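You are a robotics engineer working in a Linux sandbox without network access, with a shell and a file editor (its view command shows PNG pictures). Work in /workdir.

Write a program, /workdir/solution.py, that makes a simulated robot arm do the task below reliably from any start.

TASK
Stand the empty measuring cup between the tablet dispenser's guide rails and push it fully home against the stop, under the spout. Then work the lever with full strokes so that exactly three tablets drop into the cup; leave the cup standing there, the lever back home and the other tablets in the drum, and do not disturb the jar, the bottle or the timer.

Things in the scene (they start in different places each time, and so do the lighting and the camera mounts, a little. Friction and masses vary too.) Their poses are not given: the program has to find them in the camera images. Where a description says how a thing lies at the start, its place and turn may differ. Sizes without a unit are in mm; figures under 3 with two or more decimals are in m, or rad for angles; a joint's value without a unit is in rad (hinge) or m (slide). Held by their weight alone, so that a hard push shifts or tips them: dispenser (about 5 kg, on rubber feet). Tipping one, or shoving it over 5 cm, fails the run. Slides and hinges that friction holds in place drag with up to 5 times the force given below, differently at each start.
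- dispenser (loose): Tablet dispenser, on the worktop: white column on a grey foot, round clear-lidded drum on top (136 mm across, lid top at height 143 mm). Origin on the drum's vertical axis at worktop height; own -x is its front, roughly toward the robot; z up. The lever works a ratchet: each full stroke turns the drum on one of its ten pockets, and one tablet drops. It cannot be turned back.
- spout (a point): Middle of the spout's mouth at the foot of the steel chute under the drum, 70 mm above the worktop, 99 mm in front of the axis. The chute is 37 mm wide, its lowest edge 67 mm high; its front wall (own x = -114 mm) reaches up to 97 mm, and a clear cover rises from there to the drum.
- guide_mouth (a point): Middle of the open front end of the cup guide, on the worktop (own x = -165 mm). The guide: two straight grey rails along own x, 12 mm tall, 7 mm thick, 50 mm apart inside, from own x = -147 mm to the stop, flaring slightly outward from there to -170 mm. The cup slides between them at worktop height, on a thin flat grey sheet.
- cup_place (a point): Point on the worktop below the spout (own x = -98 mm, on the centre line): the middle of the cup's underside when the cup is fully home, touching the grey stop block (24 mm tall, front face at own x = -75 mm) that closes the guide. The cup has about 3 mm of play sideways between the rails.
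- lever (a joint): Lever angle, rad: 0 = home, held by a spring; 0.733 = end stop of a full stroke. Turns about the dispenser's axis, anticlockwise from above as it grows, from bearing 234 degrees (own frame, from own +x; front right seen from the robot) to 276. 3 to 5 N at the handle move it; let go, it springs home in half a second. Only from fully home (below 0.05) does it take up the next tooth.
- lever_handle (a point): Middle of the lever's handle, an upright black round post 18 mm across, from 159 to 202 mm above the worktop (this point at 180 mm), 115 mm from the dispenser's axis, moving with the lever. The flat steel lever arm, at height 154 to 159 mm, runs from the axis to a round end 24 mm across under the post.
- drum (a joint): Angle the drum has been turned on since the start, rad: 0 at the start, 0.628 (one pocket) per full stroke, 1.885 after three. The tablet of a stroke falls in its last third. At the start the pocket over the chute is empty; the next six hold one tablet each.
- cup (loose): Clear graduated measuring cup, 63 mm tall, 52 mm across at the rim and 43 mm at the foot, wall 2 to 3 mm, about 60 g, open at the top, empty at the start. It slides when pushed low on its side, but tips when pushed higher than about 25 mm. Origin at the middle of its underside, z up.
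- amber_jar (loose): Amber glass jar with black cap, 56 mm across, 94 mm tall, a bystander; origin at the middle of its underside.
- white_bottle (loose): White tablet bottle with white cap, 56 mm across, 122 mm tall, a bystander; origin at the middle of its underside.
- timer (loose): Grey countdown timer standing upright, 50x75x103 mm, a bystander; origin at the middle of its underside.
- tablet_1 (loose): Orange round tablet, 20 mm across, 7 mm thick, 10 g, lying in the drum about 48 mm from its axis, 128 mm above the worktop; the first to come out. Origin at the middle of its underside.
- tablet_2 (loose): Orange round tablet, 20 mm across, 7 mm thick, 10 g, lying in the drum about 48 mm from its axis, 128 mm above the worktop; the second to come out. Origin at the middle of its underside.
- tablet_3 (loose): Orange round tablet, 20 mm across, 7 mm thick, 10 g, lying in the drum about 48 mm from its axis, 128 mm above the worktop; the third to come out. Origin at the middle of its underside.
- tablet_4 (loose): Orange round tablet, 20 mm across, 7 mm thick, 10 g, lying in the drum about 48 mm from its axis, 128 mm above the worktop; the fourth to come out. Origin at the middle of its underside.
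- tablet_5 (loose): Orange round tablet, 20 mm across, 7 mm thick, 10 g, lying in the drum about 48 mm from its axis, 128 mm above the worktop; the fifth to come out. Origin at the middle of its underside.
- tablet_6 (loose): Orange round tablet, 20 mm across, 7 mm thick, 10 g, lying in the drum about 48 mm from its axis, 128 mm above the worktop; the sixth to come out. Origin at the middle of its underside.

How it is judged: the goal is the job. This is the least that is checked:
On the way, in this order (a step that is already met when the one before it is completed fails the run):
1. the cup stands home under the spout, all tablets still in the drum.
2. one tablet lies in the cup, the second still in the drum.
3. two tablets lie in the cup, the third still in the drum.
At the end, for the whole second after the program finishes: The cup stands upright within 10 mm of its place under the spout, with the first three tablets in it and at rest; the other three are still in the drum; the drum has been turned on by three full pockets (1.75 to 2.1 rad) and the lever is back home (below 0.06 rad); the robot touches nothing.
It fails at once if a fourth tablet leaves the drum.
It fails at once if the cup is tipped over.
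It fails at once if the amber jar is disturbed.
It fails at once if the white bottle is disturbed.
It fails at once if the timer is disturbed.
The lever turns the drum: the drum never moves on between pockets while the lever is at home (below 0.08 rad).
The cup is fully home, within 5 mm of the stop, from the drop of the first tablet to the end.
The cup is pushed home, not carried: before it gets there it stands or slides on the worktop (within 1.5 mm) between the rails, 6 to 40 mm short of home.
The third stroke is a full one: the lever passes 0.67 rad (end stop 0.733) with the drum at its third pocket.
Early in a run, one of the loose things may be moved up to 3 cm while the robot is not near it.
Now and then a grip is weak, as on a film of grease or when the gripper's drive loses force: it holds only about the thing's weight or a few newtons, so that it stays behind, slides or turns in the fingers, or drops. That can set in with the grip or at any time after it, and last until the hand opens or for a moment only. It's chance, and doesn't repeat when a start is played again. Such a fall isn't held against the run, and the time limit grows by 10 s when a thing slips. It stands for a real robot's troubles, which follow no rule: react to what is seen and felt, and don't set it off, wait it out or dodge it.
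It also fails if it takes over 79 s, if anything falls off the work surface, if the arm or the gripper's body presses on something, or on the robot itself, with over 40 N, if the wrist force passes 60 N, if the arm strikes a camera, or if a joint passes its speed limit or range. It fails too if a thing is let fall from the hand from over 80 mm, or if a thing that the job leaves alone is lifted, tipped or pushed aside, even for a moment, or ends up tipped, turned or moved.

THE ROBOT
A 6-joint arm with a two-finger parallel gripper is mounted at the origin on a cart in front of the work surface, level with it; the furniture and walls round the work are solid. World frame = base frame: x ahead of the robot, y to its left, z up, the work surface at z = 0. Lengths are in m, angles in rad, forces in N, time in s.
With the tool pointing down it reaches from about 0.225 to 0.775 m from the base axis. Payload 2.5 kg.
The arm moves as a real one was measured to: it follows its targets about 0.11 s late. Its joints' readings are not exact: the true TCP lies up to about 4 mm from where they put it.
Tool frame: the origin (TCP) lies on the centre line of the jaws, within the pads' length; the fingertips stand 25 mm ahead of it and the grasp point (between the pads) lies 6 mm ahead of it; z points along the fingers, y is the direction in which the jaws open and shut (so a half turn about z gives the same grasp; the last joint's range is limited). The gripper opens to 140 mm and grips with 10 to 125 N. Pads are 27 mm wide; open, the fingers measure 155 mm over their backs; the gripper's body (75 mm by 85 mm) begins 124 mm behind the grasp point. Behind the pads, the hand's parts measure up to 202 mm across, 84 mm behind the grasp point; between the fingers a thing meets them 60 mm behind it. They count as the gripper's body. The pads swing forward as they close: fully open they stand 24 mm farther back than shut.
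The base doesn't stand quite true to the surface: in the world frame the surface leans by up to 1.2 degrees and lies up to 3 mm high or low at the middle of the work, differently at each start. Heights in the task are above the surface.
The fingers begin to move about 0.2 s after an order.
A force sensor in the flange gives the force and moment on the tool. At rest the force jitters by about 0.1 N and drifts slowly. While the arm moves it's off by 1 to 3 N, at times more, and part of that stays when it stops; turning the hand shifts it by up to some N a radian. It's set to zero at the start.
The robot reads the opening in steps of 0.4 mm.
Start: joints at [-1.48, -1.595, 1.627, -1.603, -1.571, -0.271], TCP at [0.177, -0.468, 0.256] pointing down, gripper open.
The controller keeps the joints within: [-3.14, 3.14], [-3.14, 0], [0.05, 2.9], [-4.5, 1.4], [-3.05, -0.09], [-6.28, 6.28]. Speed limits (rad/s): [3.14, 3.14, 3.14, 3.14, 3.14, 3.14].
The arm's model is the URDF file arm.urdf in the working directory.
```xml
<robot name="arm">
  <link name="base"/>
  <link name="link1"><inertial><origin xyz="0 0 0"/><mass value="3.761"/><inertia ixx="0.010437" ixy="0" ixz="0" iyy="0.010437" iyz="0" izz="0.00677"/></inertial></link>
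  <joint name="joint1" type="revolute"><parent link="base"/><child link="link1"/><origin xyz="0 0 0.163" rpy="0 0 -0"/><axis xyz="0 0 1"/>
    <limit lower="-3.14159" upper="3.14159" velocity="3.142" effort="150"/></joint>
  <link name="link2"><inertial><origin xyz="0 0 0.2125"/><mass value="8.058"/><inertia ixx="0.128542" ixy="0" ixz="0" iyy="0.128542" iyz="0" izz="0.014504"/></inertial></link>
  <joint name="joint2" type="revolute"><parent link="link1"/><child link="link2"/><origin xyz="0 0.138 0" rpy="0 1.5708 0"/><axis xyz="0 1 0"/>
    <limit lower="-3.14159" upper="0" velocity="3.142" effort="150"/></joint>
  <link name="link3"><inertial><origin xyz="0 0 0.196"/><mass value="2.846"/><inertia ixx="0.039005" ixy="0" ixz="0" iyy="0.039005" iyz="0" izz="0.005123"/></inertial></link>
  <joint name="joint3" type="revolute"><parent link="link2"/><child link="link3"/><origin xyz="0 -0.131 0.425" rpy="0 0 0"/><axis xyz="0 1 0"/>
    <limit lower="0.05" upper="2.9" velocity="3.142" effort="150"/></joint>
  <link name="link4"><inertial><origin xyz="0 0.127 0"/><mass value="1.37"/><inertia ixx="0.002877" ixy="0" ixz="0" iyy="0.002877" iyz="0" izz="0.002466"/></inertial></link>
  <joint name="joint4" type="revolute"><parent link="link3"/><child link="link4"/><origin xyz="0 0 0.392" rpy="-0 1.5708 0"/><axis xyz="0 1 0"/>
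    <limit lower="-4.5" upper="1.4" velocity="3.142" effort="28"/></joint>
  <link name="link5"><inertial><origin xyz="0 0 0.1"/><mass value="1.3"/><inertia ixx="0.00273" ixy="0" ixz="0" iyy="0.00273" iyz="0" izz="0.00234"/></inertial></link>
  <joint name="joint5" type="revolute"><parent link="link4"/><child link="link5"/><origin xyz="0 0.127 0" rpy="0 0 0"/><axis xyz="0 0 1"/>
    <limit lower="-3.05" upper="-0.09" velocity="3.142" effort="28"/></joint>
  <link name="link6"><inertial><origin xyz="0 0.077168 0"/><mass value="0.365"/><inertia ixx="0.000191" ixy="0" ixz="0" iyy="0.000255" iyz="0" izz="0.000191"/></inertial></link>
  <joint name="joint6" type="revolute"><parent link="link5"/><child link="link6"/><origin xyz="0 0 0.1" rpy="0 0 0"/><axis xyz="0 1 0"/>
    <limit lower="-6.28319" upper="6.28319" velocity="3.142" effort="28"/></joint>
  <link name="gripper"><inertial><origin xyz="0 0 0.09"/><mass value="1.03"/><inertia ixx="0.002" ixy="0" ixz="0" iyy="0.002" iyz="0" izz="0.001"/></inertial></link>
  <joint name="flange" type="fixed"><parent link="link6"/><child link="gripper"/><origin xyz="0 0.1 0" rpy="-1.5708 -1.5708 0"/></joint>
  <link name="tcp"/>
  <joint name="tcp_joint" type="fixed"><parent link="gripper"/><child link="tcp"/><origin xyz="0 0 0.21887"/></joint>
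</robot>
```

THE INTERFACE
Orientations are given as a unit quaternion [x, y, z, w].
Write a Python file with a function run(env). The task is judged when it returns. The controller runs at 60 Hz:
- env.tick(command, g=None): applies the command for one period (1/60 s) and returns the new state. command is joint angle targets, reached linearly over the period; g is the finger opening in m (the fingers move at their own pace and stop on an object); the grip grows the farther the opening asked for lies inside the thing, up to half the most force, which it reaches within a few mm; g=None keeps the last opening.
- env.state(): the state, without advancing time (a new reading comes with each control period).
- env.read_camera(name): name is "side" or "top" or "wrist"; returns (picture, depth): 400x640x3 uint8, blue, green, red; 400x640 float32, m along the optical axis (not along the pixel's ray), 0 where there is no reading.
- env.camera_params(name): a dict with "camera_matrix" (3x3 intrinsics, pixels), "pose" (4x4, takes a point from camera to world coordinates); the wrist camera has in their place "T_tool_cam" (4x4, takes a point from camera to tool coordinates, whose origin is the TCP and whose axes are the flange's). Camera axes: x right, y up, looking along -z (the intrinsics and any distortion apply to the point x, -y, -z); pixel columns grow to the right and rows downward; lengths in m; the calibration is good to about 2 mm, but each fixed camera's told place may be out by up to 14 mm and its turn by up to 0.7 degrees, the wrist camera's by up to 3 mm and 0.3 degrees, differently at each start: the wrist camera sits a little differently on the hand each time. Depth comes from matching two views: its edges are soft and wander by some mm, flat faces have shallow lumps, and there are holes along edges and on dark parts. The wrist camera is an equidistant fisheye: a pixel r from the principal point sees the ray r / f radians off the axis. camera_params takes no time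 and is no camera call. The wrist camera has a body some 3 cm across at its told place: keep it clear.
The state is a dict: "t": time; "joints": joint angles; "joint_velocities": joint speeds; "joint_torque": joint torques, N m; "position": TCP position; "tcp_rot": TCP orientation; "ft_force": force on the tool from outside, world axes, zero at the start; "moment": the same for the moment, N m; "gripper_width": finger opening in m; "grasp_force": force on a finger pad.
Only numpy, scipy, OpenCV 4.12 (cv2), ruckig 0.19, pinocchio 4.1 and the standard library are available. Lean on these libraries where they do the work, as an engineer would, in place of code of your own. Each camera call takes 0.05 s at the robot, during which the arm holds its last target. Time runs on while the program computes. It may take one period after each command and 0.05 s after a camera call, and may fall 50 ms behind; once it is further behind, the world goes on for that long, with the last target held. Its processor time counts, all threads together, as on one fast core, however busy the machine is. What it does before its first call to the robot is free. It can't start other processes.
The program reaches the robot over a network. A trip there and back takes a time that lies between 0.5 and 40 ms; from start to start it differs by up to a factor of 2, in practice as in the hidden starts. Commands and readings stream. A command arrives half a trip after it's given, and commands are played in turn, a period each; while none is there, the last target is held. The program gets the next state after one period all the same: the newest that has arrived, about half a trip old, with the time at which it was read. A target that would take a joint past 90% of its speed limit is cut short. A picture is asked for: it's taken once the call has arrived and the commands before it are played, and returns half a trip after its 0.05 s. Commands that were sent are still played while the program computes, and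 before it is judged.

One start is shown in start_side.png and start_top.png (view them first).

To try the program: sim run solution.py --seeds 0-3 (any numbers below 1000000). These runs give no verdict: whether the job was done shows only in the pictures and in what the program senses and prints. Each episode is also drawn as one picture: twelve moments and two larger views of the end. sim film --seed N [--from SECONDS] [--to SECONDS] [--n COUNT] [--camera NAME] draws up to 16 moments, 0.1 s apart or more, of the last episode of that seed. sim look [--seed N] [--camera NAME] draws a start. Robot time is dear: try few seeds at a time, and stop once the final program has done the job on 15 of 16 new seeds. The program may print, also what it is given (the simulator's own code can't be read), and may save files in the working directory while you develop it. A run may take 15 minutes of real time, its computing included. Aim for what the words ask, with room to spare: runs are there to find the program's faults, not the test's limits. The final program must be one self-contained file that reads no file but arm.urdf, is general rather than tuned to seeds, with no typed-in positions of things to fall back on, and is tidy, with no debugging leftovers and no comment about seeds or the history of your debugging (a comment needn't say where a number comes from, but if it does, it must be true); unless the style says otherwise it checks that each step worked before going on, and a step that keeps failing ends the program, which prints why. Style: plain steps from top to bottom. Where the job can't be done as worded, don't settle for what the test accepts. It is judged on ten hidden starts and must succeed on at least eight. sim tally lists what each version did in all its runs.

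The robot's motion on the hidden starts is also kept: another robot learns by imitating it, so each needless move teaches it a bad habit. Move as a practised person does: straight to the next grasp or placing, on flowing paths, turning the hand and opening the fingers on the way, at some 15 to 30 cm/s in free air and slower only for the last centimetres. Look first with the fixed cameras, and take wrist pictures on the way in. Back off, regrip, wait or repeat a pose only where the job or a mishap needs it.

View /workdir/start_side.png

View /workdir/start_top.png

```bash
cd /workdir; ls -la; sim --help; sim run --help; sim look --help; sim film --help; nproc; python3 -V
```

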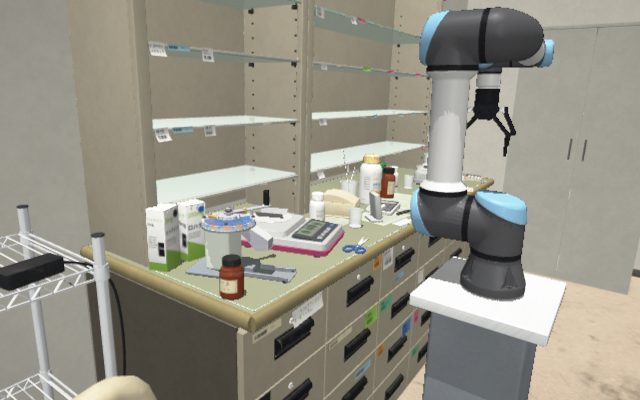

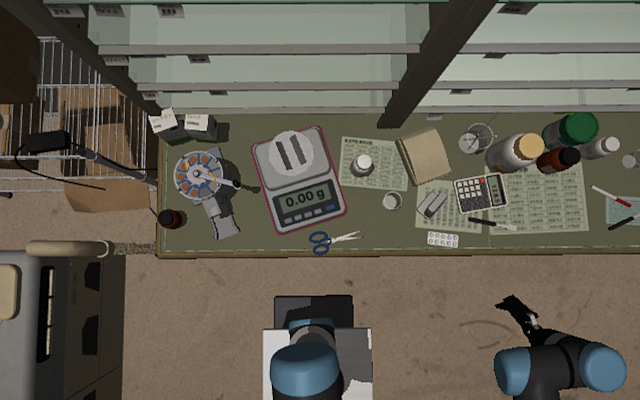

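```text
total 732
drwxr-xr-x  3 agent agent   4096 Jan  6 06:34 .
drwxr-xr-x 23 root  root    4096 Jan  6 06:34 ..
-rw-r--r--  1 agent agent   2854 Jan  1  1970 arm.urdf
drwxr-xr-x  2 agent agent   4096 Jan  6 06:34 pics
-rw-r--r--  1 agent agent 331125 Jan  1  1970 start_side.png
-rw-r--r--  1 agent agent 398095 Jan  1  1970 start_top.png
usage: sim [-h] {run,look,film,tally} ...

positional arguments:
  {run,look,film,tally}

options:
  -h, --help            show this help message and exit
usage: sim run [-h] [--seeds SEEDS] [--film] program

positional arguments:
  program

options:
  -h, --help     show this help message and exit
  --seeds SEEDS
  --film
usage: sim look [-h] [--seed SEED] [--camera CAMERA]

options:
  -h, --help       show this help message and exit
  --seed SEED
  --camera CAMERA
usage: sim film [-h] [--seed SEED] [--from START] [--to STOP] [--n N]
                [--camera CAMERA]

options:
  -h, --help       show this help message and exit
  --seed SEED
  --from START
  --to STOP
  --n N
  --camera CAMERA
4
Python 3.13.15
```

```bash
cd /workdir; for s in 0 1 2 3 4 5; do sim look --seed $s; done; sim look --seed 0 --camera wrist; ls pics; sim tally; python3 -c "import matplotlib; print('mpl')"; pip list 2>/dev/null
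```

```text
picture: /workdir/pics/look_1.png
picture: /workdir/pics/look_2.png
picture: /workdir/pics/look_3.png
picture: /workdir/pics/look_4.png
picture: /workdir/pics/look_5.png
picture: /workdir/pics/look_6.png
picture: /workdir/pics/look_7.png
look_1.png
look_2.png
look_3.png
look_4.png
look_5.png
look_6.png
look_7.png
no runs yet
Traceback (most recent call last):
  File "<string>", line 1, in <module>
    import matplotlib; print('mpl')
    ^^^^^^^^^^^^^^^^^
ModuleNotFoundError: No module named 'matplotlib'
```

View /workdir/pics/look_1.png

View /workdir/pics/look_2.png

View /workdir/pics/look_7.png

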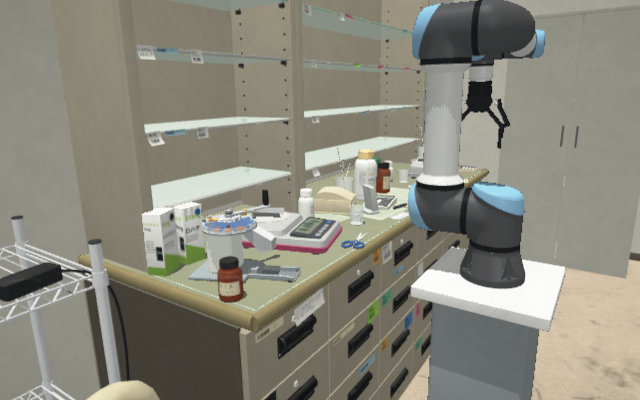

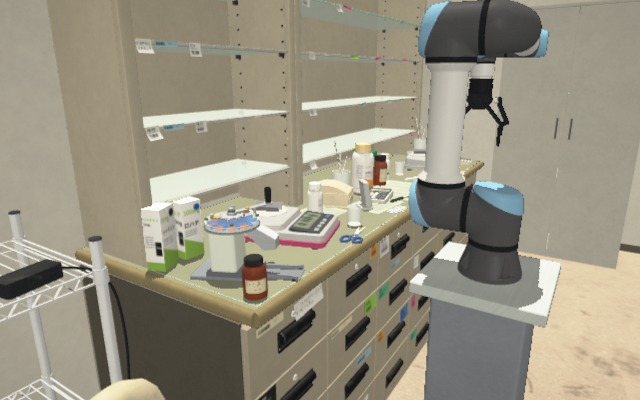

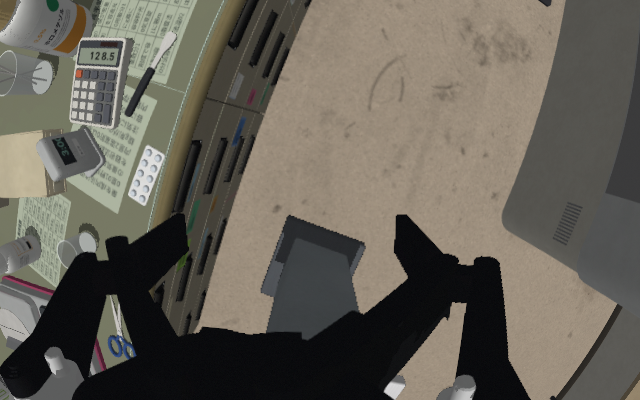

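```bash
cd /workdir; mkdir -p data dev; cat > dev/grab.py <<'E'
import numpy as np, pickle, os, glob
def run(env):
    d={'state':env.state()}
    for c in ('top','side','wrist'):
        d[c]=env.read_camera(c); d[c+'_p']=env.camera_params(c)
    d['top2']=env.read_camera('top')
    n=len(glob.glob('/workdir/data/start_*.pkl'))
    pickle.dump(d,open(f'/workdir/data/start_{n}.pkl','wb'))
    np.set_printoptions(precision=4,suppress=True)
    if n==0:
        print(d['state'])
        for c in ('top','side','wrist'): print(c,d[c+'_p'])
E
for s in 0 1 2 3 4 5 6 7; do sim run dev/grab.py --seeds $s; done; ls data; sim tally
```

```text
seed 0: ran (1.53 s)
  peaks (forces smoothed over 0.04 s; joint_speed as a share of its limit): {'wrist_N': 0.03, 'joint_speed': 0.0}
  printed:
    {'t': 0.0, 'joints': array([-1.4803, -1.5945,  1.6272, -1.6035, -1.5708, -0.2713]), 'joint_velocities': array([ 0.0002, -0.0006, -0.002 ,  0.0002, -0.0018,  0.0001]), 'joint_torque': array([ -0.1688, -22.0989, -23.7342,  -2.6842,  -0.0138,   0.009 ]), 'position': array([ 0.177 , -0.4676,  0.2562]), 'tcp_rot': array([ 0.8228, -0.5683, -0.    , -0.    ]), 'ft_force': array([0., 0., 0.]), 'moment': array([-0.    , -0.0006,  0.0003]), 'grasp_force': 0.0, 'gripper_width': 0.14004}
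    top {'camera_matrix': array([[477.845 ,   0.    , 312.2057],
           [  0.    , 477.845 , 196.9984],
           [  0.    ,   0.    ,   1.    ]]), 'pose': array([[-0.003 ,  0.993 , -0.1184,  0.3882],
           [-0.9999, -0.0042, -0.0094,  0.0285],
           [-0.0098,  0.1183,  0.9929,  1.4377],
           [ 0.    ,  0.    ,  0.    ,  1.    ]])}
    side {'camera_matrix': array([[437.3995,   0.    , 314.7103],
           [  0.    , 437.3995, 199.1938],
           [  0.    ,   0.    ,   1.    ]]), 'pose': array([[-0.8287,  0.131 , -0.5441, -0.2048],
           [-0.5594, -0.2256,  0.7976,  1.0793],
           [-0.0182,  0.9654,  0.2602,  0.4624],
           [ 0.    ,  0.    ,  0.    ,  1.    ]])}
    wrist {'camera_matrix': array([[325.6243,   0.    , 320.8791],
           [  0.    , 325.6243, 192.3022],
           [  0.    ,   0.    ,   1.    ]]), 'T_tool_cam': array([[-0.0016,  0.9795,  0.2013,  0.0667],
           [ 1.    ,  0.0015,  0.0006,  0.0228],
           [ 0.0003,  0.2013, -0.9795, -0.199 ],
           [ 0.    ,  0.    ,  0.    ,  1.    ]])}
1 run
seed 1: ran (1.52 s)
  peaks (forces smoothed over 0.04 s; joint_speed as a share of its limit): {'wrist_N': 0.03, 'joint_speed': 0.0}
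1 run
seed 2: ran (1.52 s)
  peaks (forces smoothed over 0.04 s; joint_speed as a share of its limit): {'wrist_N': 0.02, 'joint_speed': 0.0}
1 run
seed 3: ran (1.54 s)
  peaks (forces smoothed over 0.04 s; joint_speed as a share of its limit): {'wrist_N': 0.02, 'joint_speed': 0.0}
1 run
seed 4: ran (1.53 s)
  peaks (forces smoothed over 0.04 s; joint_speed as a share of its limit): {'wrist_N': 0.02, 'joint_speed': 0.0}
1 run
seed 5: ran (1.54 s)
  peaks (forces smoothed over 0.04 s; joint_speed as a share of its limit): {'wrist_N': 0.02, 'joint_speed': 0.0}
1 run
seed 6: ran (1.54 s)
  peaks (forces smoothed over 0.04 s; joint_speed as a share of its limit): {'wrist_N': 0.02, 'joint_speed': 0.0}
1 run
seed 7: ran (1.53 s)
  peaks (forces smoothed over 0.04 s; joint_speed as a share of its limit): {'wrist_N': 0.02, 'joint_speed': 0.0}
1 run
start_0.pkl
start_1.pkl
start_2.pkl
start_3.pkl
start_4.pkl
start_5.pkl
start_6.pkl
start_7.pkl
version 1, dev/grab.py: 8 runs, on seeds 0-7; peak wrist force 0 N, highest fall 0 mm, largest shift of a thing to be left alone 0 mm
The program as it stands hasn't run.
```

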